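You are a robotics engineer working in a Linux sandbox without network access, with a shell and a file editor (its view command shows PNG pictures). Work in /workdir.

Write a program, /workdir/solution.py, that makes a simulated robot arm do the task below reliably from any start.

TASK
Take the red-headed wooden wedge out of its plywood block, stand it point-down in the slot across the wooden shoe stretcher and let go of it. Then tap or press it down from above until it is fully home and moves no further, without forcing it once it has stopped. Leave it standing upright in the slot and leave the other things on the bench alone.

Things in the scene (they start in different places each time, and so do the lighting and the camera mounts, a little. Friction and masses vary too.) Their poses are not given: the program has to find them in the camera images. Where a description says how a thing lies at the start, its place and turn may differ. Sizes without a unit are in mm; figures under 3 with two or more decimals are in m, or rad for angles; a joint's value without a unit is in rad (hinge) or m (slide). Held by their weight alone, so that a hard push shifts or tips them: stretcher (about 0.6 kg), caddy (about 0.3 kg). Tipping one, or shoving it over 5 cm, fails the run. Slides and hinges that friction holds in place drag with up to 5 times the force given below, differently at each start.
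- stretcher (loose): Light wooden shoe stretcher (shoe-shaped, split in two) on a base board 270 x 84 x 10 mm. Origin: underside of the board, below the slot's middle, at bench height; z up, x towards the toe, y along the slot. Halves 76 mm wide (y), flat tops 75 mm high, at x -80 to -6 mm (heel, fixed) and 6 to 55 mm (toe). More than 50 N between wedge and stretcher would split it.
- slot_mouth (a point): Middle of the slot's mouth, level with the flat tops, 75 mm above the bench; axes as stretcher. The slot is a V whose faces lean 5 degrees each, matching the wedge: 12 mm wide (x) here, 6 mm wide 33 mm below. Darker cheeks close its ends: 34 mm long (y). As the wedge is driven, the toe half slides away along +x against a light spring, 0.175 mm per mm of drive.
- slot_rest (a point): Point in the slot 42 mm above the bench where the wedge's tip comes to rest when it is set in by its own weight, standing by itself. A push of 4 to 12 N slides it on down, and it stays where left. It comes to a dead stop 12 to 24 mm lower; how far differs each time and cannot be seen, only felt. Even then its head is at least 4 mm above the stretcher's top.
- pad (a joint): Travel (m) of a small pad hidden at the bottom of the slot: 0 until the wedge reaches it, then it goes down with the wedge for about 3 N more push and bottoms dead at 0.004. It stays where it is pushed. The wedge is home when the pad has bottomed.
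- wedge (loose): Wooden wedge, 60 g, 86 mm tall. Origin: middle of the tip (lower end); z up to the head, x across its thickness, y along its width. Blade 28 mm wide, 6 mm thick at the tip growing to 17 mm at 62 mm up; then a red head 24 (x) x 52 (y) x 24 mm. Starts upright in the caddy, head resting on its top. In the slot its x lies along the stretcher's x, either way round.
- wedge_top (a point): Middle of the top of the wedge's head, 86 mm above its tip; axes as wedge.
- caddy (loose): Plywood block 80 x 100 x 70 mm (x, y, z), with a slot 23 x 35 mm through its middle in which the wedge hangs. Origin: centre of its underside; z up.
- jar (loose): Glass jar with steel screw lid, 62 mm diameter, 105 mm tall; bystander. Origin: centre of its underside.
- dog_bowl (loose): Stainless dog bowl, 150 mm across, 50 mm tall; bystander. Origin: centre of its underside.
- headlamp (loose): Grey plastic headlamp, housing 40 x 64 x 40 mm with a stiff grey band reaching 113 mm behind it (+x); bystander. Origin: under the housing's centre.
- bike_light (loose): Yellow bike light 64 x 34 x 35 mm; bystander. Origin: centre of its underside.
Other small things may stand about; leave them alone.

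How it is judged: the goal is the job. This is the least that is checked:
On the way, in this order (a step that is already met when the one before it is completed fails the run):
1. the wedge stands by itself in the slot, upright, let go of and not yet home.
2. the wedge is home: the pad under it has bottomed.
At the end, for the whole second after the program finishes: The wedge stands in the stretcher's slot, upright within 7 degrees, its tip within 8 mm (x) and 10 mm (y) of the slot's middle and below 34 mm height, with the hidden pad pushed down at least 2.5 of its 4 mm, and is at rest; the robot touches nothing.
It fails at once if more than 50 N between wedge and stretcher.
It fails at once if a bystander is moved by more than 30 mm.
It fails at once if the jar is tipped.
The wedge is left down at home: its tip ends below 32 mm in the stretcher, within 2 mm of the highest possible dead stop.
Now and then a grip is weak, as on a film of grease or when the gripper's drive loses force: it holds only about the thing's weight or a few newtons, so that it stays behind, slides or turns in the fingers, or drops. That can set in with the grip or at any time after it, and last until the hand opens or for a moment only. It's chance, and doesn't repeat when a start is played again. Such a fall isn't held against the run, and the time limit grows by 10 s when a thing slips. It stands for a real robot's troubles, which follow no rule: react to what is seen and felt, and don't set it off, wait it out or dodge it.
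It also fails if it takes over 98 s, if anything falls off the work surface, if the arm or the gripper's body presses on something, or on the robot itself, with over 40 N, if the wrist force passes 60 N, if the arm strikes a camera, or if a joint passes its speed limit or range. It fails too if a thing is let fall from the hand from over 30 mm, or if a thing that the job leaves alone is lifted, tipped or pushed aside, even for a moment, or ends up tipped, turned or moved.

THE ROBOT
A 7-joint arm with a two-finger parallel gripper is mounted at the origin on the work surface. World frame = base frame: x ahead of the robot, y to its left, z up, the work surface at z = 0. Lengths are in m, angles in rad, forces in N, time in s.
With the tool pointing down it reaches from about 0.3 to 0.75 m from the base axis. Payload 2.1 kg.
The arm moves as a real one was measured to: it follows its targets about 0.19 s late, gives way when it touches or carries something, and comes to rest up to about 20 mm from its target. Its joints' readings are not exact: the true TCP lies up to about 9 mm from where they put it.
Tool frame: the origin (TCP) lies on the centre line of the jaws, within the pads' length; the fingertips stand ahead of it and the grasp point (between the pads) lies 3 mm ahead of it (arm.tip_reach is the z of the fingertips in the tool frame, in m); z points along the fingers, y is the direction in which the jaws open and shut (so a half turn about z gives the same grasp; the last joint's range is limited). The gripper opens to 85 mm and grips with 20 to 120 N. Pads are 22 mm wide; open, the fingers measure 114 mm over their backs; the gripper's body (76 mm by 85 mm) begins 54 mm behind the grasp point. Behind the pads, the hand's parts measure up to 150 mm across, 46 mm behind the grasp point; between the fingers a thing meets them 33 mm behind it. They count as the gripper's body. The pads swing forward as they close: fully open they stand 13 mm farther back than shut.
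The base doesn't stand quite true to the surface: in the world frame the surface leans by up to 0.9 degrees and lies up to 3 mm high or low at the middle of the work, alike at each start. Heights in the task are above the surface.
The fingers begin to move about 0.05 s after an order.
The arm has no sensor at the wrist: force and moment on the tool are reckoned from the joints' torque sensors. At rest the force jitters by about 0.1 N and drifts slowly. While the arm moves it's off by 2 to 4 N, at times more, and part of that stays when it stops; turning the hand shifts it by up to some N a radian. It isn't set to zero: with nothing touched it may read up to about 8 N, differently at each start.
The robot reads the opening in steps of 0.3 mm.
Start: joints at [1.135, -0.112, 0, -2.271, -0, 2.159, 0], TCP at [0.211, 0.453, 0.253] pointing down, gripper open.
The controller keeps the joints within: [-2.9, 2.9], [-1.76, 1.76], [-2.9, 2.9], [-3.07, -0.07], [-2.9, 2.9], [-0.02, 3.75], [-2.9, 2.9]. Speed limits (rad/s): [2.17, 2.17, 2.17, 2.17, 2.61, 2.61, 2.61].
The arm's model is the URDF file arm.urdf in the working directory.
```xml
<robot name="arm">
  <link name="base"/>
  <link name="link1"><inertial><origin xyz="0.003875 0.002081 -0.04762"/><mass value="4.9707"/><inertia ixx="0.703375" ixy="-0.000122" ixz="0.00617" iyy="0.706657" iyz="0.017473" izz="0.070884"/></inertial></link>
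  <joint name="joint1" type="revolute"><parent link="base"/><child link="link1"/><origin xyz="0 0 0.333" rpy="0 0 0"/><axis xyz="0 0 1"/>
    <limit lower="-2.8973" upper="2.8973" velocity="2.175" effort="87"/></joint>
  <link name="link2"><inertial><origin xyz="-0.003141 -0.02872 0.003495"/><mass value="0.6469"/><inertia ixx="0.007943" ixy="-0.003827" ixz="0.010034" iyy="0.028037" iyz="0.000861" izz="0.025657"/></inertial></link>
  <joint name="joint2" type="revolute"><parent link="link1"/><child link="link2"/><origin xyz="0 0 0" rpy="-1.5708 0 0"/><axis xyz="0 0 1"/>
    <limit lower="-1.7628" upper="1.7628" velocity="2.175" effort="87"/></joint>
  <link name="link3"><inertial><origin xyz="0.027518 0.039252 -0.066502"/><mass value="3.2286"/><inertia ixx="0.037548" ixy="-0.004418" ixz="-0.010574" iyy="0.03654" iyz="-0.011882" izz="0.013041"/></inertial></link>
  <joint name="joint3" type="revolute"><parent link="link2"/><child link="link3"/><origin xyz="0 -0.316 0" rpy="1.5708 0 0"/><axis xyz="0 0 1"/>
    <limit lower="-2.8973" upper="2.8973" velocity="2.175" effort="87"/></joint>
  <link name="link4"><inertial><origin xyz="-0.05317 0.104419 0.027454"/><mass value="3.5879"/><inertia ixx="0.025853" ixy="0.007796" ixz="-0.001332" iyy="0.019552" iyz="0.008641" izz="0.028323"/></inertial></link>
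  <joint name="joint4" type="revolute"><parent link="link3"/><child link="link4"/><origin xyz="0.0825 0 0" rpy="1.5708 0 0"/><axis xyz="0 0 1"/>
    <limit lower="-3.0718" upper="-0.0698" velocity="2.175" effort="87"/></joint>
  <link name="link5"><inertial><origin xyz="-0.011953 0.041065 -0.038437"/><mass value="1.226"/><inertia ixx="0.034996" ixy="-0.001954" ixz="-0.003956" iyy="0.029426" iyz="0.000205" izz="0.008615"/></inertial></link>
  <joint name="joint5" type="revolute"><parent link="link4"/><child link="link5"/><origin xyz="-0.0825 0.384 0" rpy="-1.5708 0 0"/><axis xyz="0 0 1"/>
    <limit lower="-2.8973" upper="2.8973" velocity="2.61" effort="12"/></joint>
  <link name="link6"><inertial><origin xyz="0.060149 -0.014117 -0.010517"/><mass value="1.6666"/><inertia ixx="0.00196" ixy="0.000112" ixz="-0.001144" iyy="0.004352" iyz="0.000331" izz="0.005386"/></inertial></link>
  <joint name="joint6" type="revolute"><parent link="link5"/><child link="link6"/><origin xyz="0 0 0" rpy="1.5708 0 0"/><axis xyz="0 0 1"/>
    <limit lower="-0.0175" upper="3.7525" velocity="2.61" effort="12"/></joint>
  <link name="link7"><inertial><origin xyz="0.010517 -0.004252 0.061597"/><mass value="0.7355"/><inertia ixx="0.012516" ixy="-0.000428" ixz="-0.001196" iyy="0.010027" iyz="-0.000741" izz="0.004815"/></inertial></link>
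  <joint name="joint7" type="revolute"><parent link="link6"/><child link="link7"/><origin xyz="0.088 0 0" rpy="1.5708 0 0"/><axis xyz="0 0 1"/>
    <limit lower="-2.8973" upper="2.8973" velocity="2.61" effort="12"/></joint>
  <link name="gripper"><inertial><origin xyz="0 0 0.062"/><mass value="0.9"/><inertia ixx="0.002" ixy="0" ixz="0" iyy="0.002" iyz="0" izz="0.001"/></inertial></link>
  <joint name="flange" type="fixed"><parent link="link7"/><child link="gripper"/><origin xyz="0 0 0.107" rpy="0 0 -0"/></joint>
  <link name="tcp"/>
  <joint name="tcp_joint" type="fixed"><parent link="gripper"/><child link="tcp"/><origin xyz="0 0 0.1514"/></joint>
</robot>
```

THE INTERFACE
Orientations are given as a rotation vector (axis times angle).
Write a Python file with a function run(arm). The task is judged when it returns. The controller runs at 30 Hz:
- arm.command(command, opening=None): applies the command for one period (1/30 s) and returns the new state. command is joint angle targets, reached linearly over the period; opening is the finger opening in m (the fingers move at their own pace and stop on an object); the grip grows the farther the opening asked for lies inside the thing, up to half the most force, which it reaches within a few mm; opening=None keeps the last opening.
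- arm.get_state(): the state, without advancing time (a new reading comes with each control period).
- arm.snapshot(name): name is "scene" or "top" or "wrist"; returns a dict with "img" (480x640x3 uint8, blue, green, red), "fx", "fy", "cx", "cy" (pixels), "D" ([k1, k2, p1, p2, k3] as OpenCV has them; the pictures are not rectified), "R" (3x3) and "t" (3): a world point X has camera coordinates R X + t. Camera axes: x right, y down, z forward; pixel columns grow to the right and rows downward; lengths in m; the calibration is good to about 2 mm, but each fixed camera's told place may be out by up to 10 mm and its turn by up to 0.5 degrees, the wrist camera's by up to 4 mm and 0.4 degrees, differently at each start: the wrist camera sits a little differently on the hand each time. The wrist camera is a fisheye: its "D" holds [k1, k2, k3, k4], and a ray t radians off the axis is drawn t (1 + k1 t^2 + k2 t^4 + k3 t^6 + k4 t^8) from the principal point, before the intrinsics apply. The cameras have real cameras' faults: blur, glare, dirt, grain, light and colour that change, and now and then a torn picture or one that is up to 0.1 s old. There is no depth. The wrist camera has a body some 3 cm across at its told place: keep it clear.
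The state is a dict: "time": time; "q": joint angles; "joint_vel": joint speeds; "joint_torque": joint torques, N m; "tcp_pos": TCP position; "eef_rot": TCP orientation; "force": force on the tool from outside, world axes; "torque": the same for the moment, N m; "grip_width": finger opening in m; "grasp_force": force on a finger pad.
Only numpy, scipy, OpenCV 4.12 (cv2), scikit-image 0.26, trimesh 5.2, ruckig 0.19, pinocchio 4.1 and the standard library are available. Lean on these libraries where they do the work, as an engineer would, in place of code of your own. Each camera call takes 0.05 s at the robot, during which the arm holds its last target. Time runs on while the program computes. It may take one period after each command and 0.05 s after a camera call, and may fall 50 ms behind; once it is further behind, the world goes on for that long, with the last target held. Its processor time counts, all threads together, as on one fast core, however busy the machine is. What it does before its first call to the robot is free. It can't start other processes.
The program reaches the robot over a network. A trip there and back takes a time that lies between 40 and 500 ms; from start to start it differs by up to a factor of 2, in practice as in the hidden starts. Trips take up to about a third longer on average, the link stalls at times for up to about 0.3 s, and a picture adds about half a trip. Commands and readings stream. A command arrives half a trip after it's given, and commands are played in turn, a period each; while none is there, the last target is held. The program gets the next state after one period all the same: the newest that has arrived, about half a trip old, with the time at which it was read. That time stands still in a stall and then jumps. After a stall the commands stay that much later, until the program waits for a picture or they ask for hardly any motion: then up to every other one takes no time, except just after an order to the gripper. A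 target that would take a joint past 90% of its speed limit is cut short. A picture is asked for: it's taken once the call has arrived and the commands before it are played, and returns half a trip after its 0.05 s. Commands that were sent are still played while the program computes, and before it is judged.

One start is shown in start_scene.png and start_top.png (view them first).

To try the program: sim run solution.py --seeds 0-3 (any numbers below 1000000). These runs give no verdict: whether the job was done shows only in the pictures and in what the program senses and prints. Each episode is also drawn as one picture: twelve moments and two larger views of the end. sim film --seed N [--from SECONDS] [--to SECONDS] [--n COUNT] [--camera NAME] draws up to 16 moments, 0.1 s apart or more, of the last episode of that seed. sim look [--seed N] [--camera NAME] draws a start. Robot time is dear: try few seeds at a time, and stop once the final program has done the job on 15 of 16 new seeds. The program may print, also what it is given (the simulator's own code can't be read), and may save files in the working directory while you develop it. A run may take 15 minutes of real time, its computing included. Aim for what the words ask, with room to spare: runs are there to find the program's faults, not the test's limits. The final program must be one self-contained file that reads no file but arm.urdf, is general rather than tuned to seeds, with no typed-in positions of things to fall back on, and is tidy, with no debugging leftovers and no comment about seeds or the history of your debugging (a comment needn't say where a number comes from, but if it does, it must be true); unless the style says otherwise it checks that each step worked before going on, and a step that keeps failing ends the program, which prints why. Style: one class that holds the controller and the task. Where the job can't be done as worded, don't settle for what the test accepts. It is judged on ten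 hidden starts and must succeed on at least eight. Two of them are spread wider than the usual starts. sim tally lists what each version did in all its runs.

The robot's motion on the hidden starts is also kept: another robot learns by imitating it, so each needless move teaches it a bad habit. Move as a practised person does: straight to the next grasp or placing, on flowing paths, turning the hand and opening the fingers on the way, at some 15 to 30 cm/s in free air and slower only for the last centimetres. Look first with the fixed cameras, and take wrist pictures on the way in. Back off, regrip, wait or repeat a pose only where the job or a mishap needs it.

View /workdir/start_scene.png

View /workdir/start_top.png

```bash
cd /workdir; ls -la; sim --help; nproc; python -V
```

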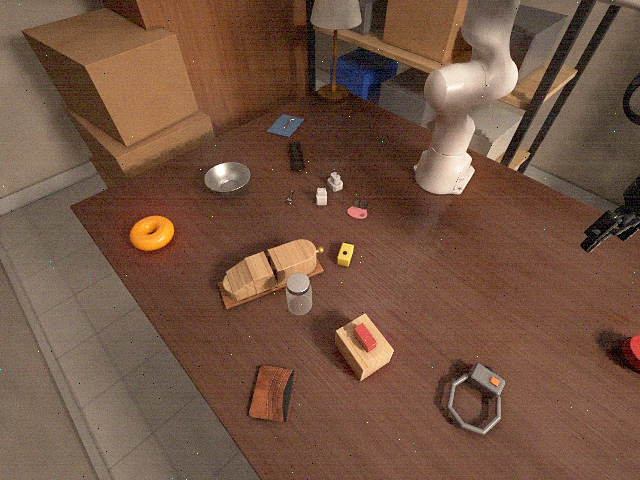

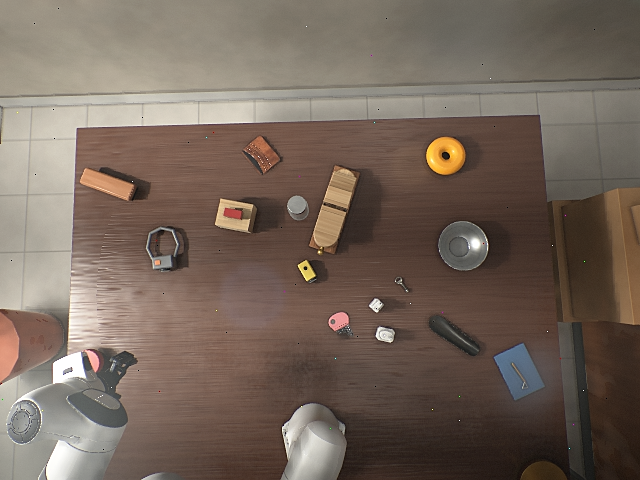

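```text
total 1056
drwxr-xr-x  3 agent agent   4096 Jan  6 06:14 .
drwxr-xr-x 23 root  root    4096 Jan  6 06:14 ..
-rw-r--r--  1 agent agent   3563 Jan  1  1970 arm.urdf
drwxr-xr-x  2 agent agent   4096 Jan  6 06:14 pics
-rw-r--r--  1 agent agent 654843 Jan  1  1970 start_scene.png
-rw-r--r--  1 agent agent 407815 Jan  1  1970 start_top.png
usage: sim [-h] {run,look,film,tally} ...

positional arguments:
  {run,look,film,tally}

options:
  -h, --help            show this help message and exit
4
Python 3.13.15
```

```bash
cd /workdir; sim run --help; sim look --help; sim film --help; sim tally; ls pics; for s in 0 1 2 3; do sim look --seed $s; done; ls pics
```

```text
usage: sim run [-h] [--seeds SEEDS] [--film] program

positional arguments:
  program

options:
  -h, --help     show this help message and exit
  --seeds SEEDS
  --film
usage: sim look [-h] [--seed SEED] [--camera CAMERA]

options:
  -h, --help       show this help message and exit
  --seed SEED
  --camera CAMERA
usage: sim film [-h] [--seed SEED] [--from START] [--to STOP] [--n N]
                [--camera CAMERA]

options:
  -h, --help       show this help message and exit
  --seed SEED
  --from START
  --to STOP
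  --n N
  --camera CAMERA
no runs yet
picture: /workdir/pics/look_1.png
picture: /workdir/pics/look_2.png
picture: /workdir/pics/look_3.png
picture: /workdir/pics/look_4.png
look_1.png
look_2.png
look_3.png
look_4.png
```

View /workdir/pics/look_1.png

View /workdir/pics/look_2.png

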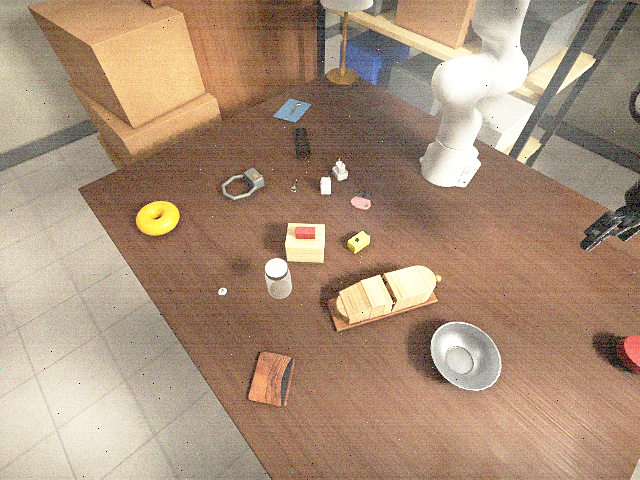

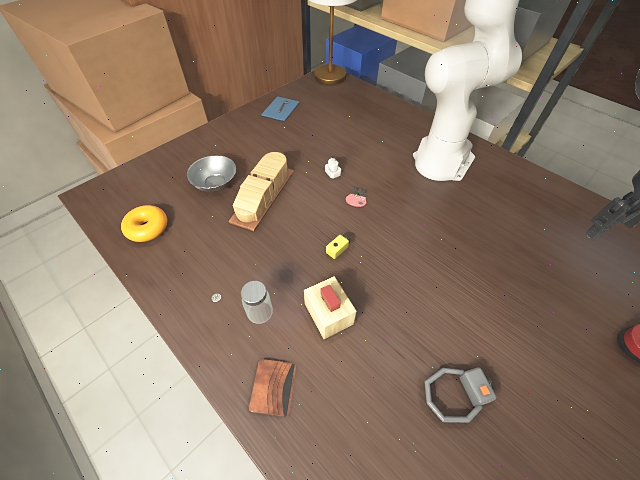

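```bash
cd /workdir; mkdir -p data; cat > probe0.py <<'E'
import numpy as np, pickle, time, glob, os
def run(arm):
    s=arm.get_state(); out={'state':s}
    for k,n in enumerate(['top','scene','wrist','top','scene']):
        out[n+('2' if k>2 else '')]=arm.snapshot(n)
        print(n, arm.get_state()['time'])
    np.set_printoptions(precision=4,suppress=True)
    print(s, arm.tip_reach, [a for a in dir(arm) if not a.startswith('_')])
    for n in ['top','scene','wrist']:
        c=out[n]; print(n,{k:v for k,v in c.items() if k!='img'}, -np.array(c['R']).T@np.array(c['t']))
    pickle.dump(out,open('data/s_%d.pkl'%(time.time()*1000),'wb'))
E
time sim run probe0.py --seeds 0-1; ls data pics
```

```text
seed 0: ran (4.22 s)
  peaks (forces smoothed over 0.04 s; joint_speed as a share of its limit): {'wrist_N': 0.07, 'joint_speed': 0.0}
  printed:
    top 0.3917
    scene 0.9583
    wrist 1.525
    top 2.1667
    scene 2.7083
    {'time': 0.0, 'q': array([ 1.135 , -0.1075,  0.    , -2.27  , -0.    ,  2.1592,  0.    ]), 'joint_vel': array([-0.0028, -0.0011, -0.0022, -0.    ,  0.0014,  0.0039,  0.0005]), 'joint_torque': array([  0.3448, -28.0864,   0.1933,  23.1518,   0.7868,   2.1191,
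            -0.2312]), 'tcp_pos': array([0.2111, 0.4533, 0.2516]), 'eef_rot': array([ 2.6477,  1.6877, -0.0043]), 'force': array([ 1.9164,  2.1386, -3.4837]), 'torque': array([ 0.2589, -0.4615, -0.142 ]), 'grasp_force': 0.0, 'grip_width': 0.08554199999999999} 0.022 ['IKError', 'command', 'get_state', 'snapshot', 'tip_reach']
    top {'fx': 412.52, 'fy': 412.52, 'cx': 319.5, 'cy': 239.5, 'D': array([-0.,  0.,  0.,  0.,  0.]), 'R': array([[-0.0102, -0.9999,  0.0046],
           [-0.995 ,  0.0096, -0.0994],
           [ 0.0993, -0.0056, -0.995 ]]), 't': array([-0.0392,  0.553 ,  1.2349])} [ 0.4272 -0.0377  1.2839]
    scene {'fx': 336.7111111111111, 'fy': 336.7111111111111, 'cx': 319.5, 'cy': 239.5, 'D': array([ 0.003 , -0.0001,  0.    ,  0.    ,  0.    ]), 'R': array([[-0.7387,  0.6739,  0.0157],
           [ 0.5309,  0.596 , -0.6025],
           [-0.4154, -0.4367, -0.798 ]]), 't': array([ 0.4094, -0.2204,  1.1578])} [0.9003 0.361  0.7847]
    wrist {'fx': 298.56, 'fy': 298.7, 'cx': 316.316, 'cy': 240.844, 'D': array([-0.0221, -0.0004, -0.0007, -0.0003]), 'R': array([[-0.9064,  0.4225,  0.0012],
           [ 0.407 ,  0.8724,  0.2706],
           [ 0.1133,  0.2458, -0.9627]]), 't': array([-0.0032, -0.516 ,  0.2416])} [0.1798 0.3921 0.3722]
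seed 1: ran (3.98 s)
  peaks (forces smoothed over 0.04 s; joint_speed as a share of its limit): {'wrist_N': 0.07, 'joint_speed': 0.0}
  printed:
    top 0.3667
    scene 0.8667
    wrist 1.45
    top 1.9583
    scene 2.525
    {'time': 0.0, 'q': array([ 1.135 , -0.1075,  0.    , -2.27  ,  0.    ,  2.1593, -0.    ]), 'joint_vel': array([-0.0024,  0.    ,  0.0034,  0.0025,  0.0018,  0.0017,  0.0014]), 'joint_torque': array([  0.5702, -26.9873,   0.4546,  24.0138,   0.5478,   3.0855,
            -0.2581]), 'tcp_pos': array([0.2111, 0.4533, 0.2516]), 'eef_rot': array([ 2.6477,  1.6878, -0.0043]), 'force': array([-0.1083, -3.1401, -0.928 ]), 'torque': array([-0.139 ,  0.0474, -0.1647]), 'grasp_force': 0.0, 'grip_width': 0.08554199999999999} 0.022 ['IKError', 'command', 'get_state', 'snapshot', 'tip_reach']
    top {'fx': 412.52, 'fy': 412.52, 'cx': 319.5, 'cy': 239.5, 'D': array([-0.,  0.,  0.,  0.,  0.]), 'R': array([[-0.02  , -0.9998, -0.0028],
           [-0.9939,  0.0201, -0.1084],
           [ 0.1084,  0.0006, -0.9941]]), 't': array([-0.0138,  0.5441,  1.2504])} [ 0.4049 -0.0255  1.302 ]
    scene {'fx': 336.7111111111111, 'fy': 336.7111111111111, 'cx': 319.5, 'cy': 239.5, 'D': array([ 0.003 , -0.0001,  0.    ,  0.    ,  0.    ]), 'R': array([[-0.7087,  0.7054,  0.0106],
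           [ 0.5578,  0.5696, -0.6037],
           [-0.4319, -0.4219, -0.7972]]), 't': array([ 0.3928, -0.2503,  1.1262])} [0.9044 0.3407 0.7425]
    wrist {'fx': 298.56, 'fy': 298.7, 'cx': 316.316, 'cy': 240.844, 'D': array([-0.0221, -0.0004, -0.0007, -0.0003]), 'R': array([[-0.9064,  0.4225,  0.0012],
           [ 0.407 ,  0.8724,  0.2706],
           [ 0.1133,  0.2458, -0.9627]]), 't': array([-0.0032, -0.516 ,  0.2416])} [0.1798 0.3921 0.3722]
2 run
data:
s_1799216172947.pkl
s_1799216174438.pkl

pics:
look_1.png
look_2.png
look_3.png
look_4.png

real	0m29.436s
user	0m0.074s
sys	0m0.026s
```

```bash
cd /workdir; sim run probe0.py --seeds 2-13 | grep -E "^seed|^    top [0-9]"; cat > v.py <<'E'
import pickle,glob,cv2,numpy as np
fs=sorted(glob.glob('data/s_*.pkl'))
D=[pickle.load(open(f,'rb')) for f in fs]
def grid(ims,n):
    while len(ims)%n: ims.append(ims[0]*0)
    return np.vstack([np.hstack(ims[i:i+n]) for i in range(0,len(ims),n)])
if __name__=='__main__':
    cv2.imwrite('a.png',grid([d['top']['img'][100:400,80:560] for d in D],4))
    cv2.imwrite('b.png',grid([d['scene']['img'][100:460,80:560] for d in D],4))
    cv2.imwrite('c.png',grid([d['wrist']['img'] for d in D[:4]],2))
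E
python v.py
```

View /workdir/a.png

View /workdir/b.png

View /workdir/c.png

```text
seed 2: ran (4.06 s)
    top 0.3833
    top 2.0417
seed 3: ran (3.15 s)
    top 0.2583
    top 1.3667
seed 4: ran (4.35 s)
    top 0.4417
    top 2.225
seed 5: ran (3.95 s)
    top 0.4917
    top 1.9833
seed 6: ran (3.91 s)
    top 0.3667
    top 1.9917
seed 7: ran (4.12 s)
    top 0.375
    top 2.0917
seed 8: ran (4.03 s)
    top 0.375
    top 1.8417
seed 9: ran (3.5 s)
    top 0.2917
    top 1.6167
seed 10: ran (3.88 s)
    top 0.3667
    top 1.9417
seed 11: ran (3.48 s)
    top 0.3083
    top 1.575
seed 12: ran (3.98 s)
    top 0.3417
    top 2.0
seed 13: ran (3.68 s)
    top 0.275
    top 1.7833
```

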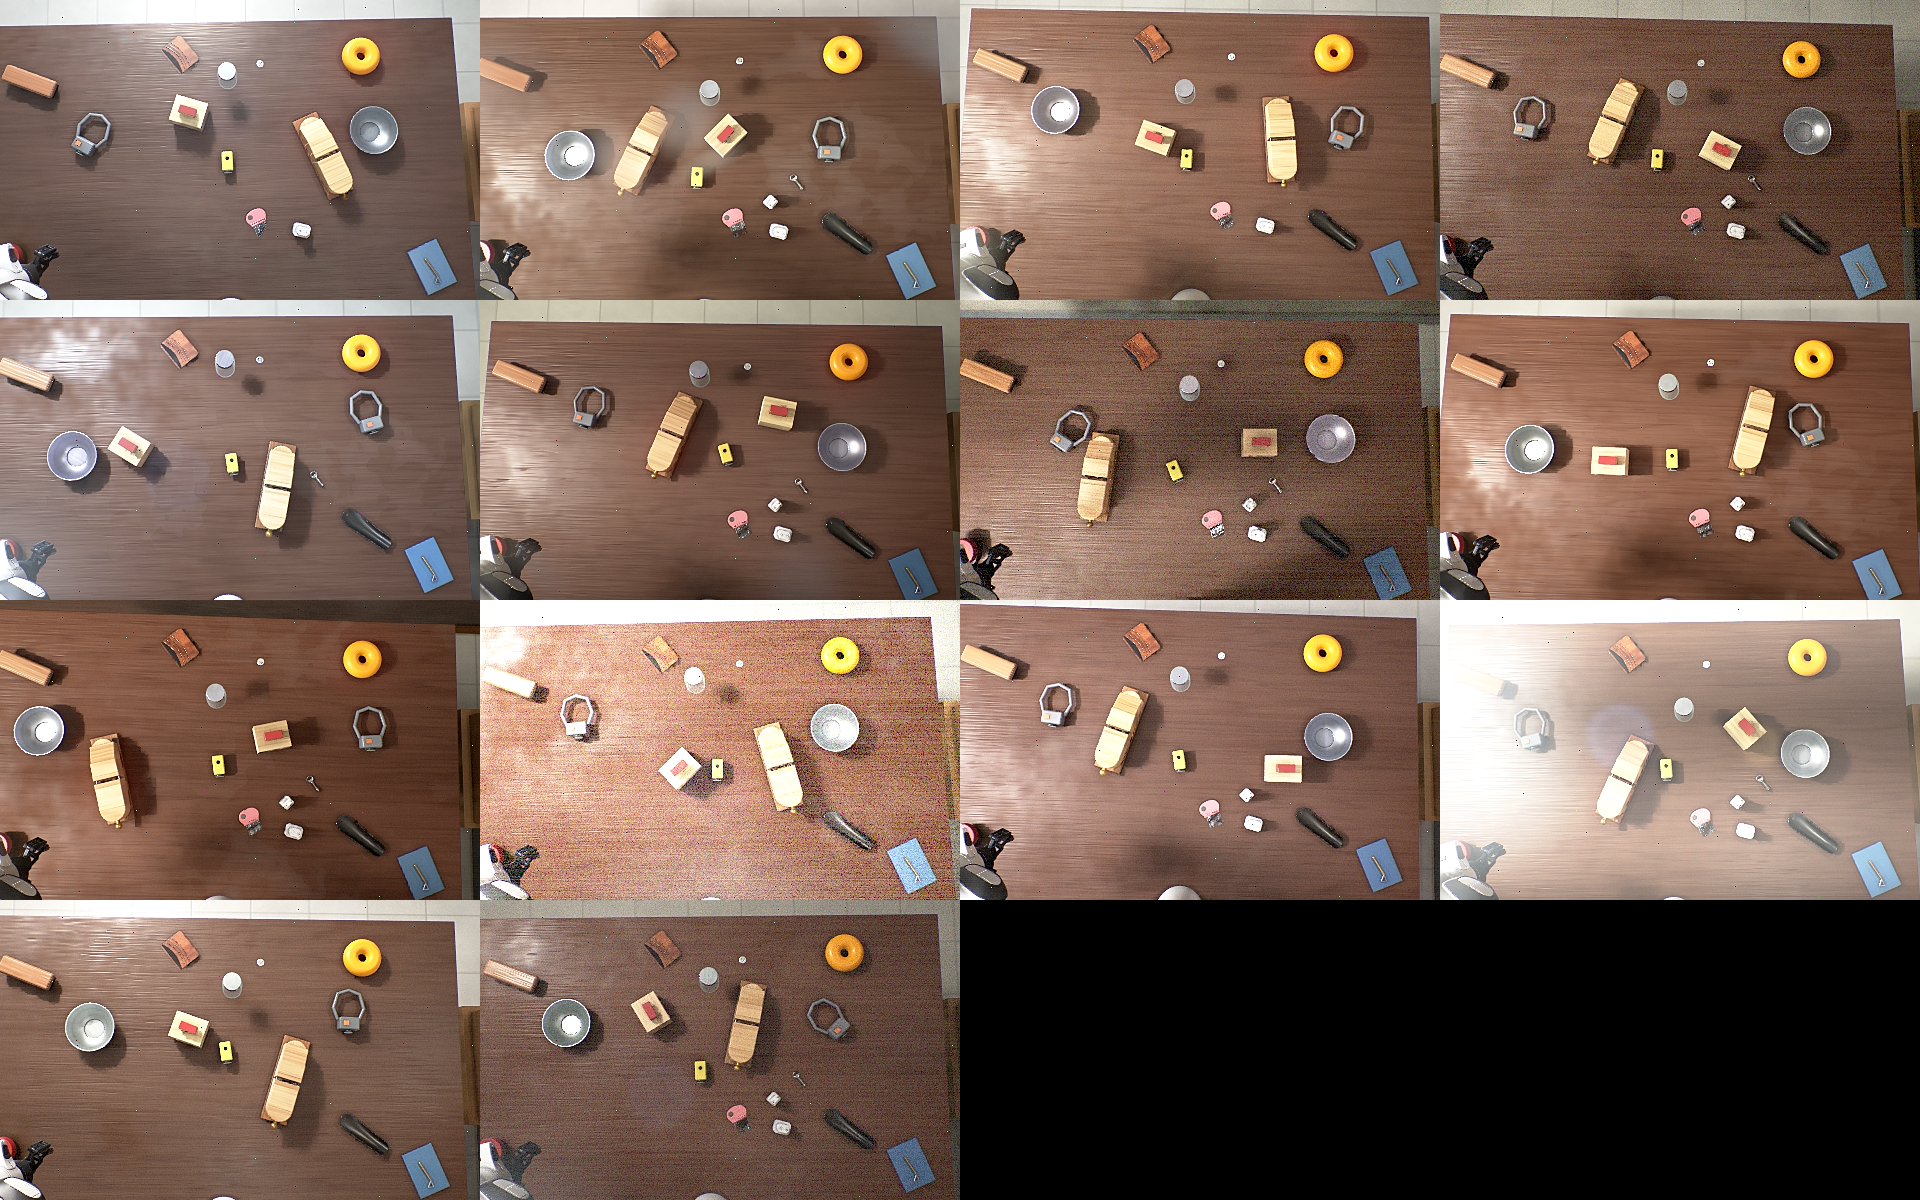

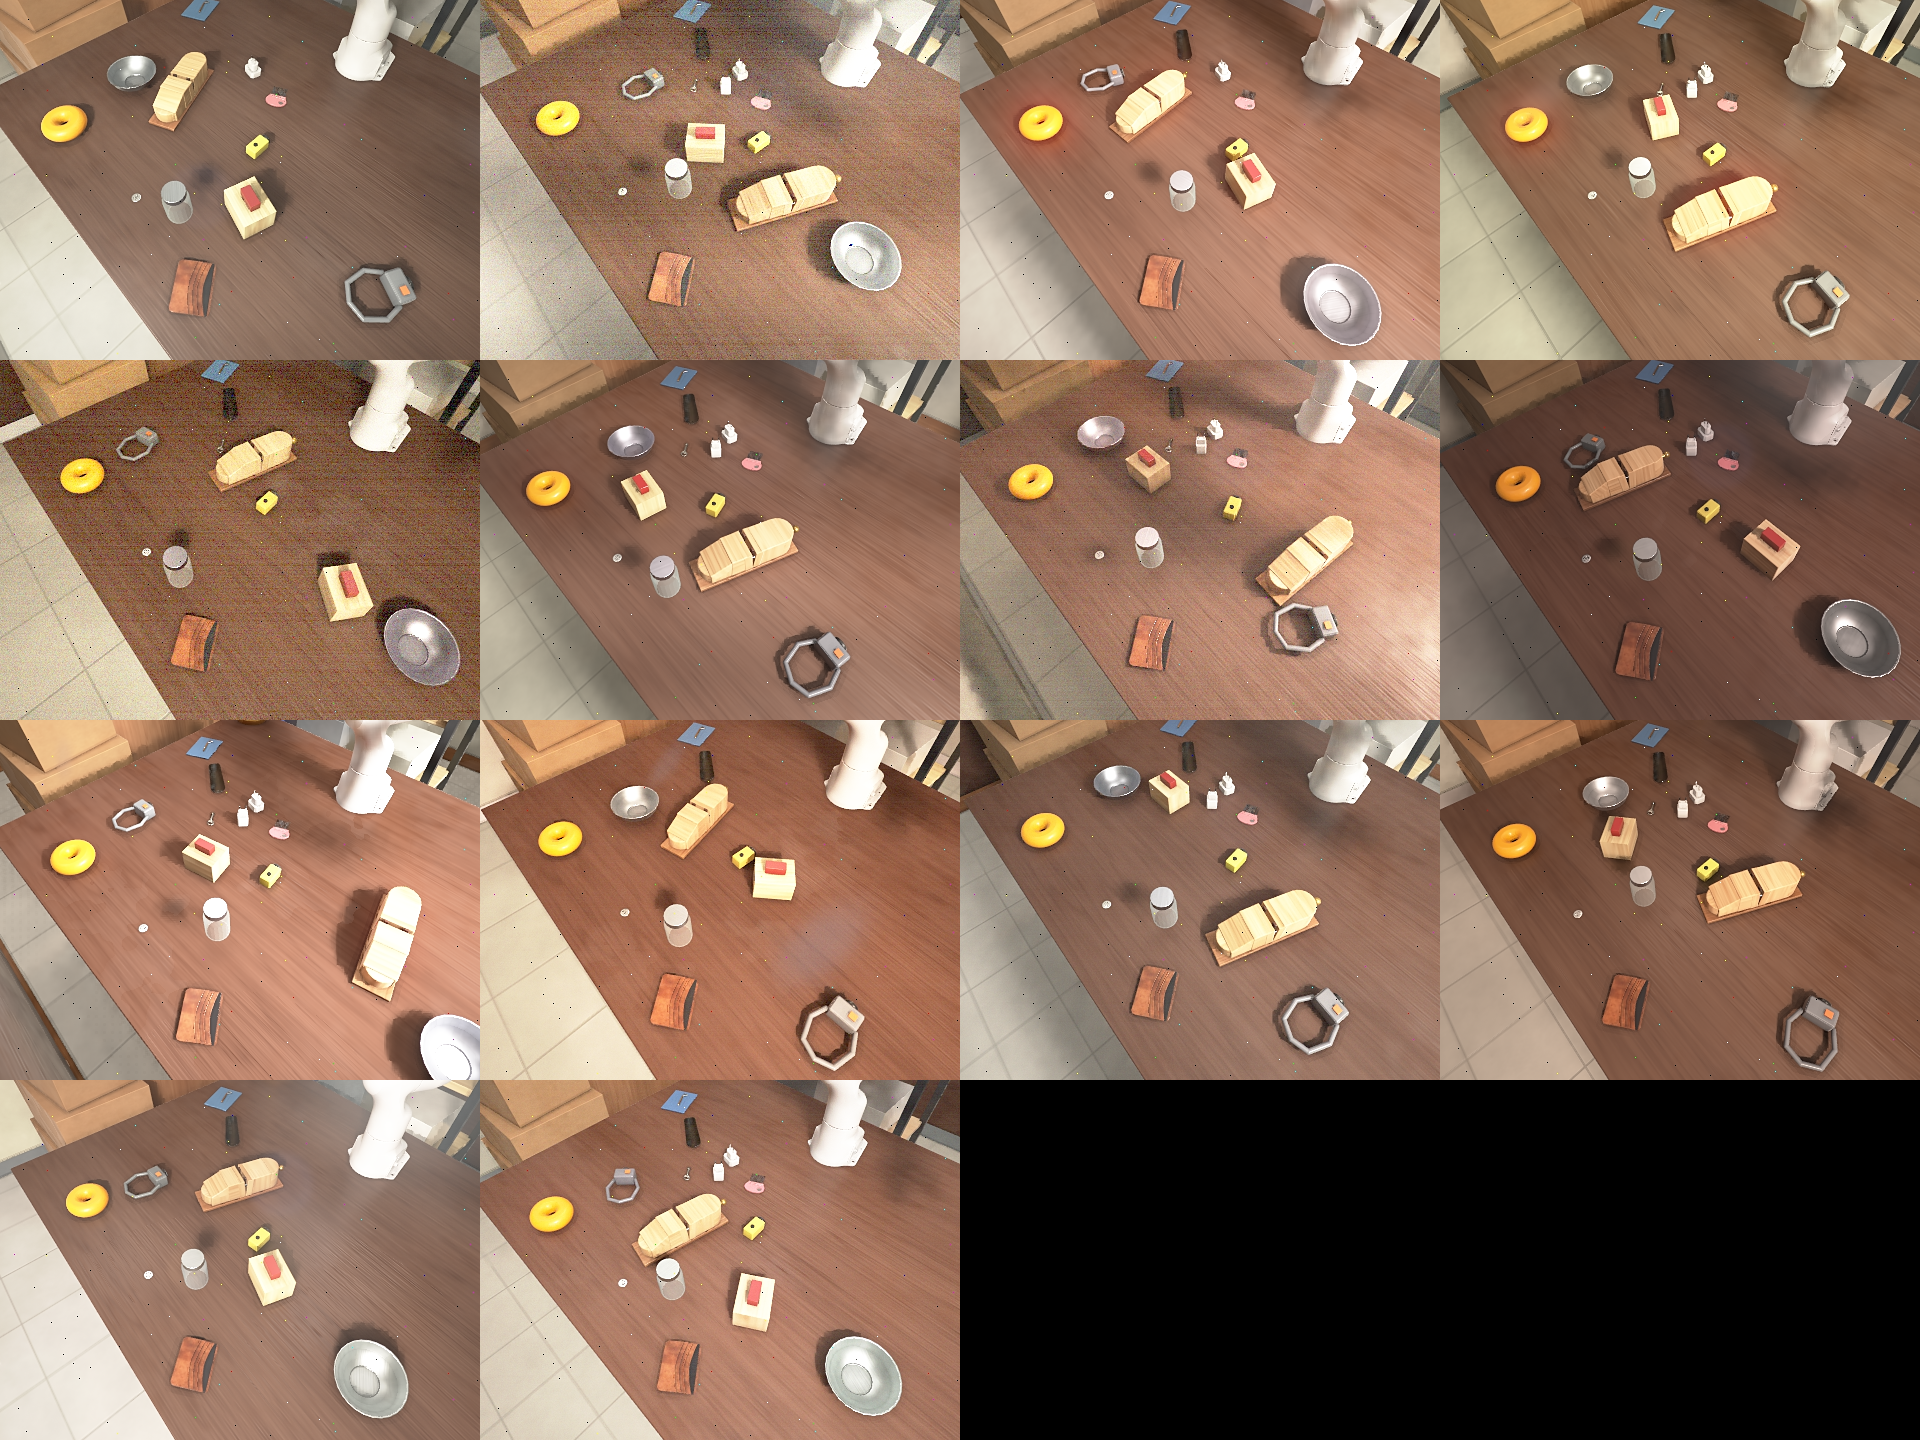

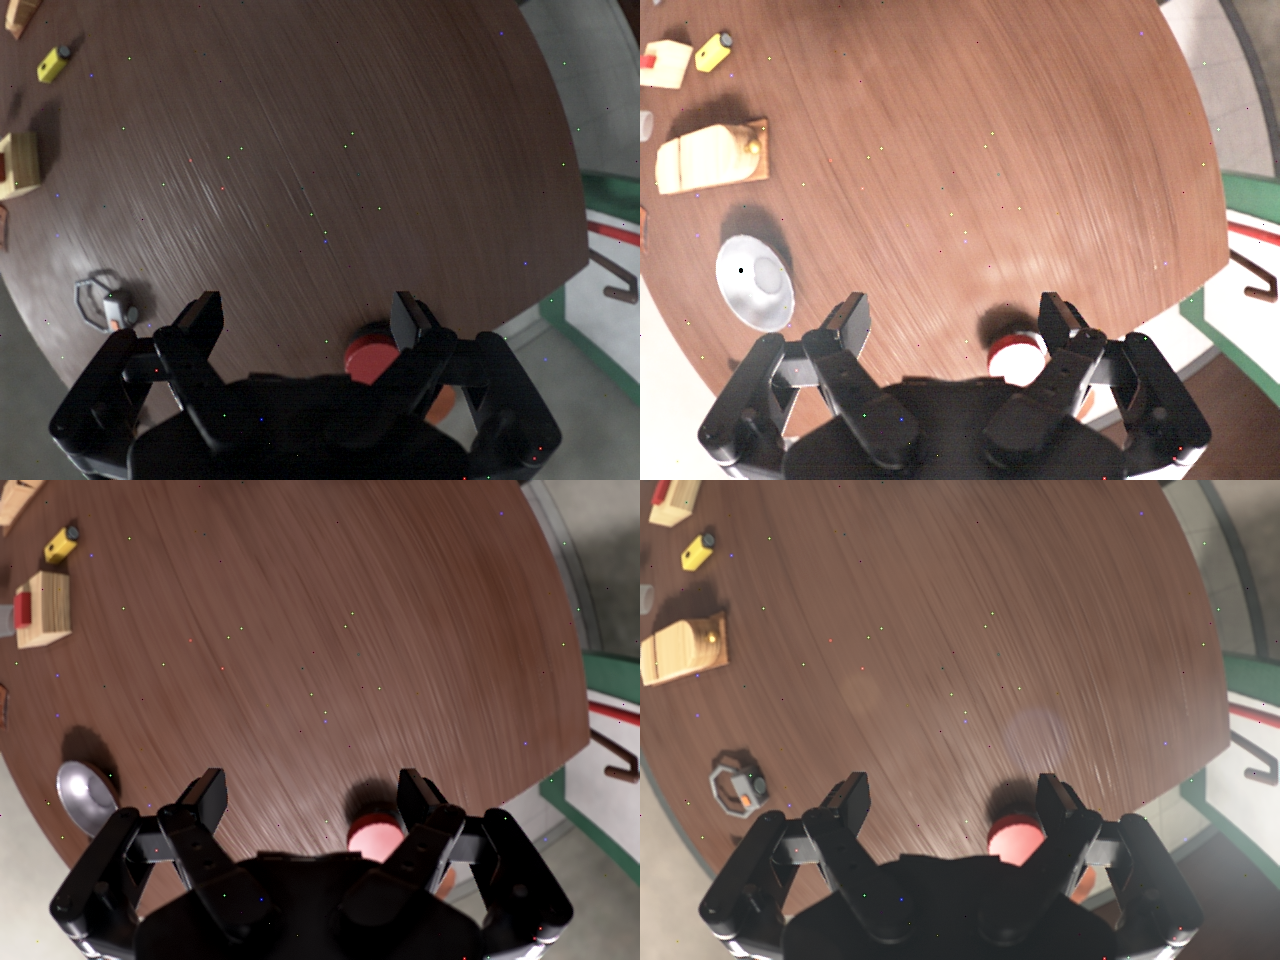

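```bash
cd /workdir; cat > v2.py <<'E'
from v import *
from scipy.spatial.transform import Rotation as Ro
np.set_printoptions(precision=4,suppress=True)
for d in D[:3]:
    s=d['state'];c=d['wrist'];R=Ro.from_rotvec(s['eef_rot']).as_matrix()
    print(R.T@(-c['R'].T@c['t']-s['tcp_pos'])); print(R.T@c['R'].T)
def ortho(c,z,res=.002):
    xs=np.arange(.85,.2,-res);ys=np.arange(.45,-.45,-res)
    P=np.stack(np.broadcast_arrays(xs[:,None],ys[None],z),-1)@c['R'].T+c['t']
    u=P[...,0]/P[...,2]*c['fx']+c['cx'];v=P[...,1]/P[...,2]*c['fy']+c['cy']
    return cv2.remap(c['img'],u.astype('f'),v.astype('f'),cv2.INTER_CUBIC)
cv2.imwrite('a.png',grid([ortho(D[i][n],.075,.001) for i in (5,8) for n in('top','scene')],2))
E
python v2.py
```

View /workdir/a.png

```text
[-0.069  -0.0025 -0.1203]
[[ 0.0004  0.9618  0.2738]
 [-1.      0.0007 -0.0011]
 [-0.0012 -0.2737  0.9618]]
[-0.069  -0.0025 -0.1203]
[[ 0.0004  0.9618  0.2738]
 [-1.      0.0007 -0.0011]
 [-0.0012 -0.2738  0.9618]]
[-0.069  -0.0025 -0.1203]
[[ 0.0004  0.9618  0.2737]
 [-1.      0.0007 -0.001 ]
 [-0.0012 -0.2737  0.9618]]
```

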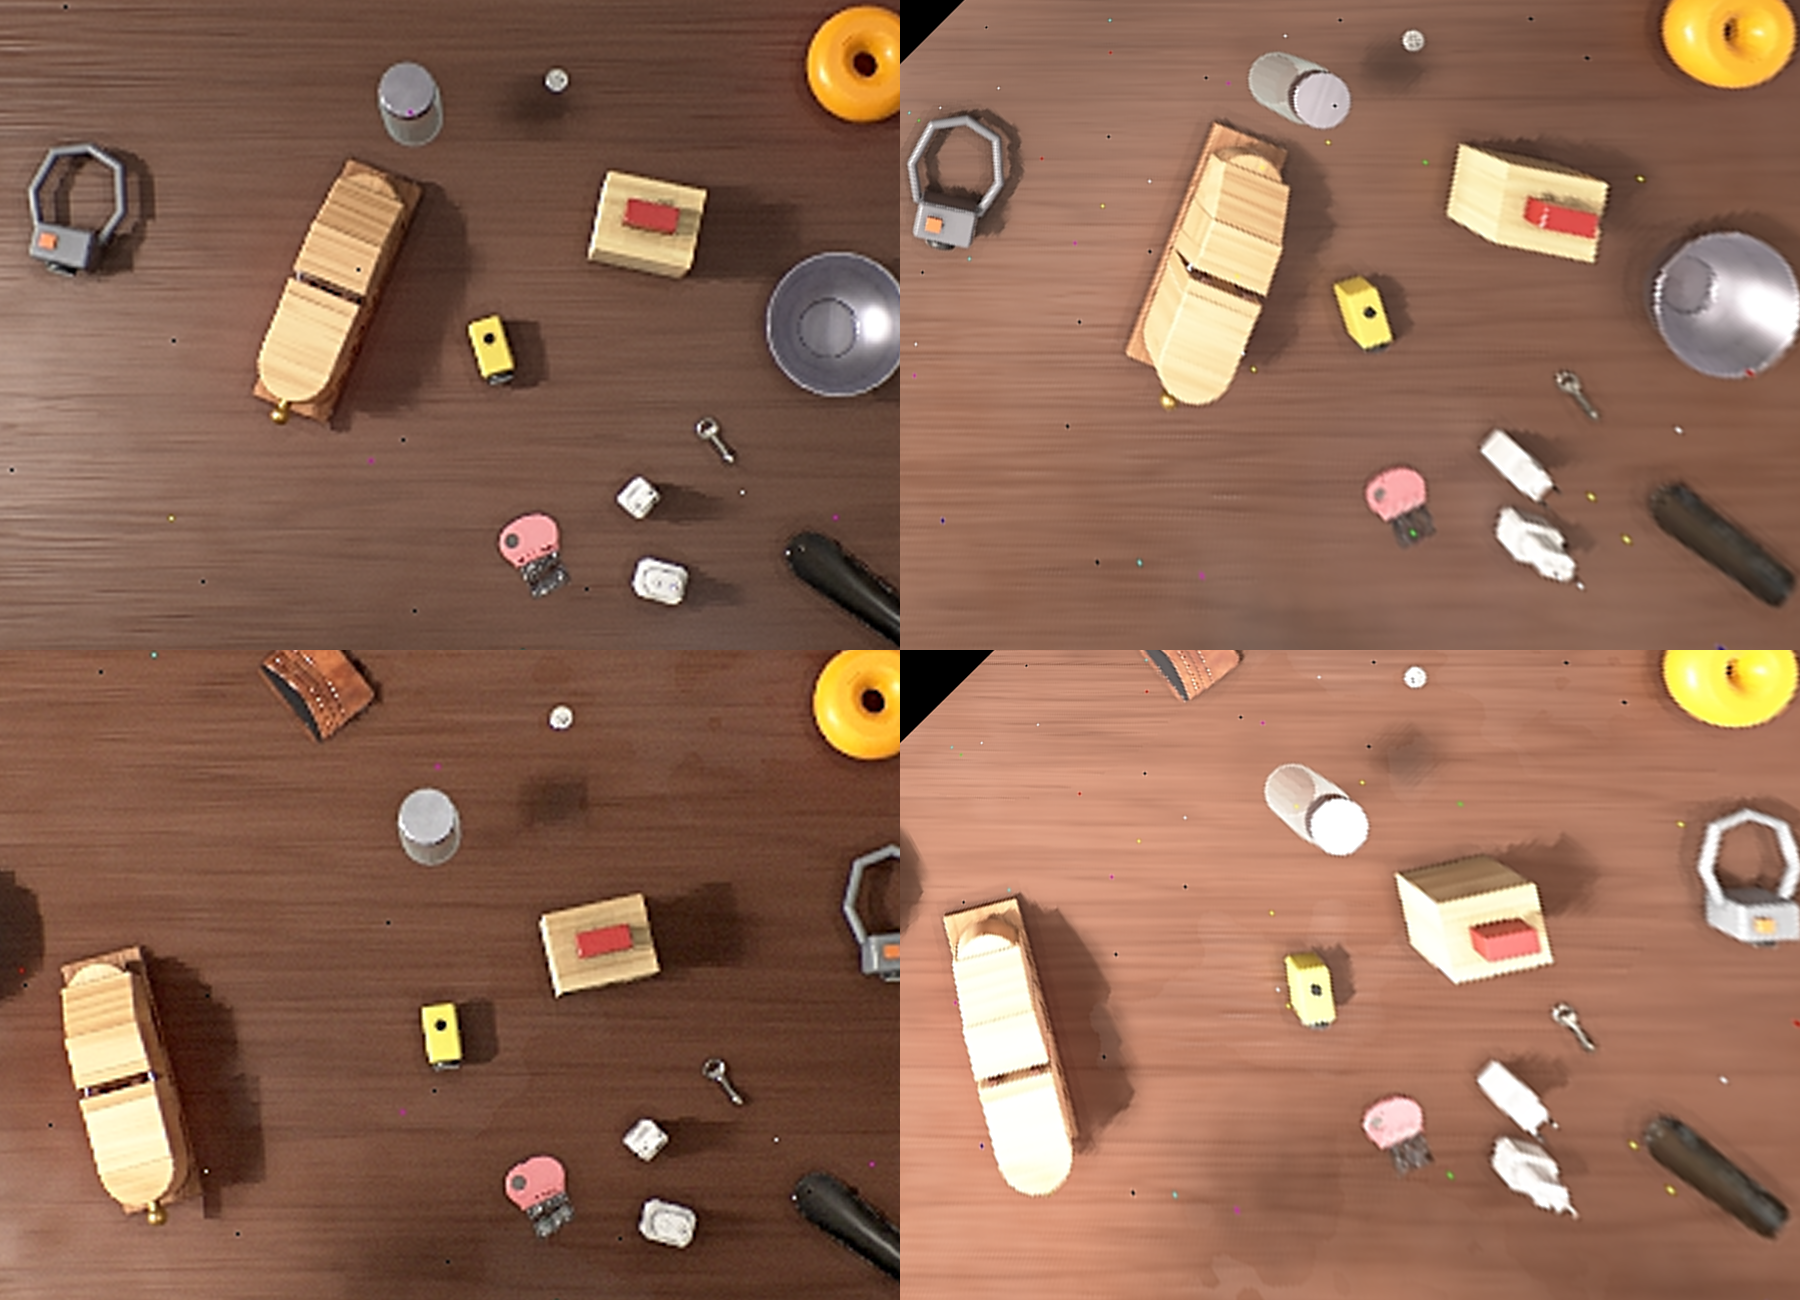

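```bash
cd /workdir; cat > coarse.py <<'E'
import numpy as np, cv2
from scipy import ndimage
RES=.004
XS=np.arange(.15,.95,RES); YS=np.arange(-.62,.62,RES)
def project(c,P):
    P=np.asarray(P,float); X=P.reshape(-1,3)@c['R'].T+c['t']
    r=np.hypot(X[:,0],X[:,1])+1e-12; D=c['D']
    if len(D)==4:
        t=np.arctan2(r,X[:,2]); s=t*np.polyval([*D[::-1],1],t*t)/r
    else:
        s=np.polyval([D[4],D[1],D[0],1],(r/X[:,2])**2)/X[:,2]
    return np.stack([X[:,0]*s*c['fx']+c['cx'],X[:,1]*s*c['fy']+c['cy']],-1).reshape(*P.shape[:-1],2)
def sample(img,uv):
    uv=uv.astype(np.float32)
    return cv2.remap(img,uv[...,0],uv[...,1],cv2.INTER_LINEAR,borderMode=cv2.BORDER_REPLICATE)
def plan(c,z):
    P=np.stack(np.broadcast_arrays(XS[:,None],YS[None],z),-1)
    return sample(cv2.medianBlur(c['img'],3).astype(np.float32),project(c,P))
def box(x,y,x0,x1,y1): return np.clip(np.minimum(np.minimum(x-x0,x1-x),y1-abs(y))/RES+.5,0,1)
def stretcher_t(x,y):
    heel=np.clip((.038-np.hypot(np.minimum(x+.08,0),y))/RES+.5,0,1)*box(x,y,-.2,-.006,1)
    body=heel+box(x,y,.006,.105,.037)
    slot=box(x,y,-.006,.006,.036)
    near=box(x,y,-.03,.03,.036)*(1-slot)
    ring=box(x,y,-.14,.14,.065)*(1-box(x,y,-.122,.12,.042))
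    return body/body.sum()-ring/ring.sum(), near/near.sum()-slot/slot.sum()
def caddy_t(x,y):
    head=box(x,y,-.012,.012,.026); top=box(x,y,-.038,.038,.048)*(1-box(x,y,-.018,.018,.032))
    ring=box(x,y,-.065,.065,.075)*(1-box(x,y,-.045,.045,.055))
    return top/top.sum()-ring/ring.sum(), head/head.sum()-top/top.sum()
def scores(feats,templ,half,yaws):
    g=np.arange(-half,half+1)*RES; out=[]
    for a in yaws:
        x=g[:,None]*np.cos(a)+g[None]*np.sin(a); y=-g[:,None]*np.sin(a)+g[None]*np.cos(a)
        r=[np.maximum(cv2.filter2D(f,-1,t.astype(np.float32),borderType=cv2.BORDER_REPLICATE),0) for f,t in zip(feats,templ(x,y))]
        out.append(np.sqrt(r[0]*r[1]))
    return np.array(out)
def fuse(S,yaws):
    k=np.ones((11,11),np.uint8)
    M=[np.array([cv2.dilate(p,k) for p in s]) for s in S]
    J=(M[0]+.02)*(M[1]+.02)
    a,i,j=np.unravel_index(J.argmax(),J.shape); res=[]
    for s in S:
        i0,j0=max(i-8,0),max(j-8,0)
        w=s[:,i0:i+9,j0:j+9]; b,ii,jj=np.unravel_index(w.argmax(),w.shape)
        res.append([XS[i0+ii],YS[j0+jj],yaws[b],w.max()])
    J2=J.max(0); J2[max(i-20,0):i+20,max(j-20,0):j+20]=0
    return np.array(res),np.sqrt(J.max()),np.sqrt(J2.max()),yaws[a]
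def find(cams):
    S=[];C=[]
    y1=np.radians(np.arange(-180,180,7.5)); y2=np.radians(np.arange(-90,90,10))
    for c in cams:
        L=np.log(plan(c,.075)+20); S.append(scores([L[...,1]]*2,stretcher_t,40,y1))
        L=np.log(plan(c,.082)+20); C.append(scores([L[...,1],L[...,2]-L[...,1]],caddy_t,26,y2))
    return fuse(S,y1),fuse(C,y2)
if __name__=='__main__':
    from v import *
    import time; cv2.setNumThreads(1)
    np.set_printoptions(precision=3,suppress=True,linewidth=200)
    for d in D:
        t=time.time(); s,c=find([d['top'],d['scene']])
        print('S',s[0].ravel(),np.array(s[1:]),' C',c[0].ravel(),np.array(c[1:]),round(time.time()-t,2))
E
python coarse.py
```

```text
S [ 0.49  -0.288 -2.749  0.76   0.506 -0.296 -2.749  0.465] [ 0.615  0.379 -2.749]  C [ 0.626  0.128 -0.349  0.547  0.646  0.12  -0.349  0.556] [ 0.571  0.383 -0.349] 2.45
S [ 0.518  0.188 -0.393  0.542  0.506  0.192 -0.393  0.615] [ 0.598  0.411 -0.393]  C [ 0.562 -0.06   0.698  0.636  0.55  -0.06   0.873  0.519] [0.595 0.368 0.698] 2.01
S [ 0.534 -0.264  0.131  0.801  0.538 -0.26   0.     0.527] [0.669 0.401 0.   ]  C [ 0.53   0.112 -0.349  0.64   0.538  0.128 -0.349  0.499] [ 0.585  0.435 -0.349] 2.34
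S [ 0.61   0.16  -0.393  0.753  0.602  0.172  2.749  0.647] [ 0.718  0.387 -0.393]  C [ 0.526 -0.164 -0.524  0.809  0.522 -0.144 -0.524  0.596] [ 0.714  0.277 -0.524] 2.01
S [ 0.39  -0.152 -0.262  0.792  0.394 -0.156  3.011  0.512] [0.656 0.41  3.011]  C [ 0.522  0.284 -0.524  0.503  0.526  0.288 -0.524  0.586] [ 0.563  0.371 -0.524] 2.22
S [ 0.562  0.12  -0.393  0.724  0.566  0.128 -0.393  0.611] [ 0.685  0.416 -0.393]  C [ 0.63  -0.2   -0.175  0.715  0.638 -0.196 -0.175  0.646] [ 0.7    0.397 -0.175] 2.28
S [ 0.43   0.26  -0.131  0.766  0.438  0.268 -0.131  0.526] [ 0.655  0.395 -0.131]  C [ 0.546 -0.228  0.     0.593  0.554 -0.22   0.     0.388] [0.5   0.338 0.   ] 2.23
S [ 0.582 -0.244 -0.262  0.738  0.578 -0.228 -0.262  0.588] [ 0.679  0.406 -0.262]  C [0.474 0.184 0.    0.673 0.47  0.196 0.    0.545] [0.626 0.311 0.   ] 2.4
S [ 0.414  0.336  0.262  0.894  0.426  0.332 -2.88   0.519] [ 0.702  0.413 -2.88 ]  C [ 0.558 -0.152  0.175  0.738  0.57  -0.14   0.175  0.49 ] [0.622 0.393 0.175] 2.32
S [ 0.47  -0.216 -2.88   0.534  0.458 -0.216 -2.88   0.427] [ 0.498  0.411 -2.88 ]  C [0.474 0.088 0.698 0.408 0.466 0.092 0.698 0.549] [0.493 0.248 0.698] 2.75
S [ 0.546  0.2    2.88   0.618  0.554  0.216 -0.262  0.637] [ 0.647  0.401 -0.262]  C [ 0.442 -0.3    0.     0.705  0.446 -0.288  0.     0.538] [0.636 0.4   0.   ] 2.7
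S [ 0.418  0.148 -0.393  0.398  0.43   0.156 -0.393  0.67 ] [ 0.537  0.31  -0.393]  C [ 0.574 -0.224 -0.873  0.484  0.586 -0.22  -0.873  0.534] [ 0.529  0.244 -0.873] 2.55
S [ 0.422 -0.18   2.88   0.822  0.426 -0.18   2.88   0.424] [0.612 0.425 2.88 ]  C [ 0.578  0.116 -0.349  0.773  0.586  0.116 -0.349  0.453] [ 0.612  0.386 -0.349] 2.55
S [ 0.598 -0.112 -0.262  0.755  0.586 -0.112 -0.262  0.493] [ 0.63   0.387 -0.262]  C [ 0.634  0.18  -1.047  0.633  0.626  0.18  -1.047  0.54 ] [ 0.605  0.214 -1.047] 2.58
```

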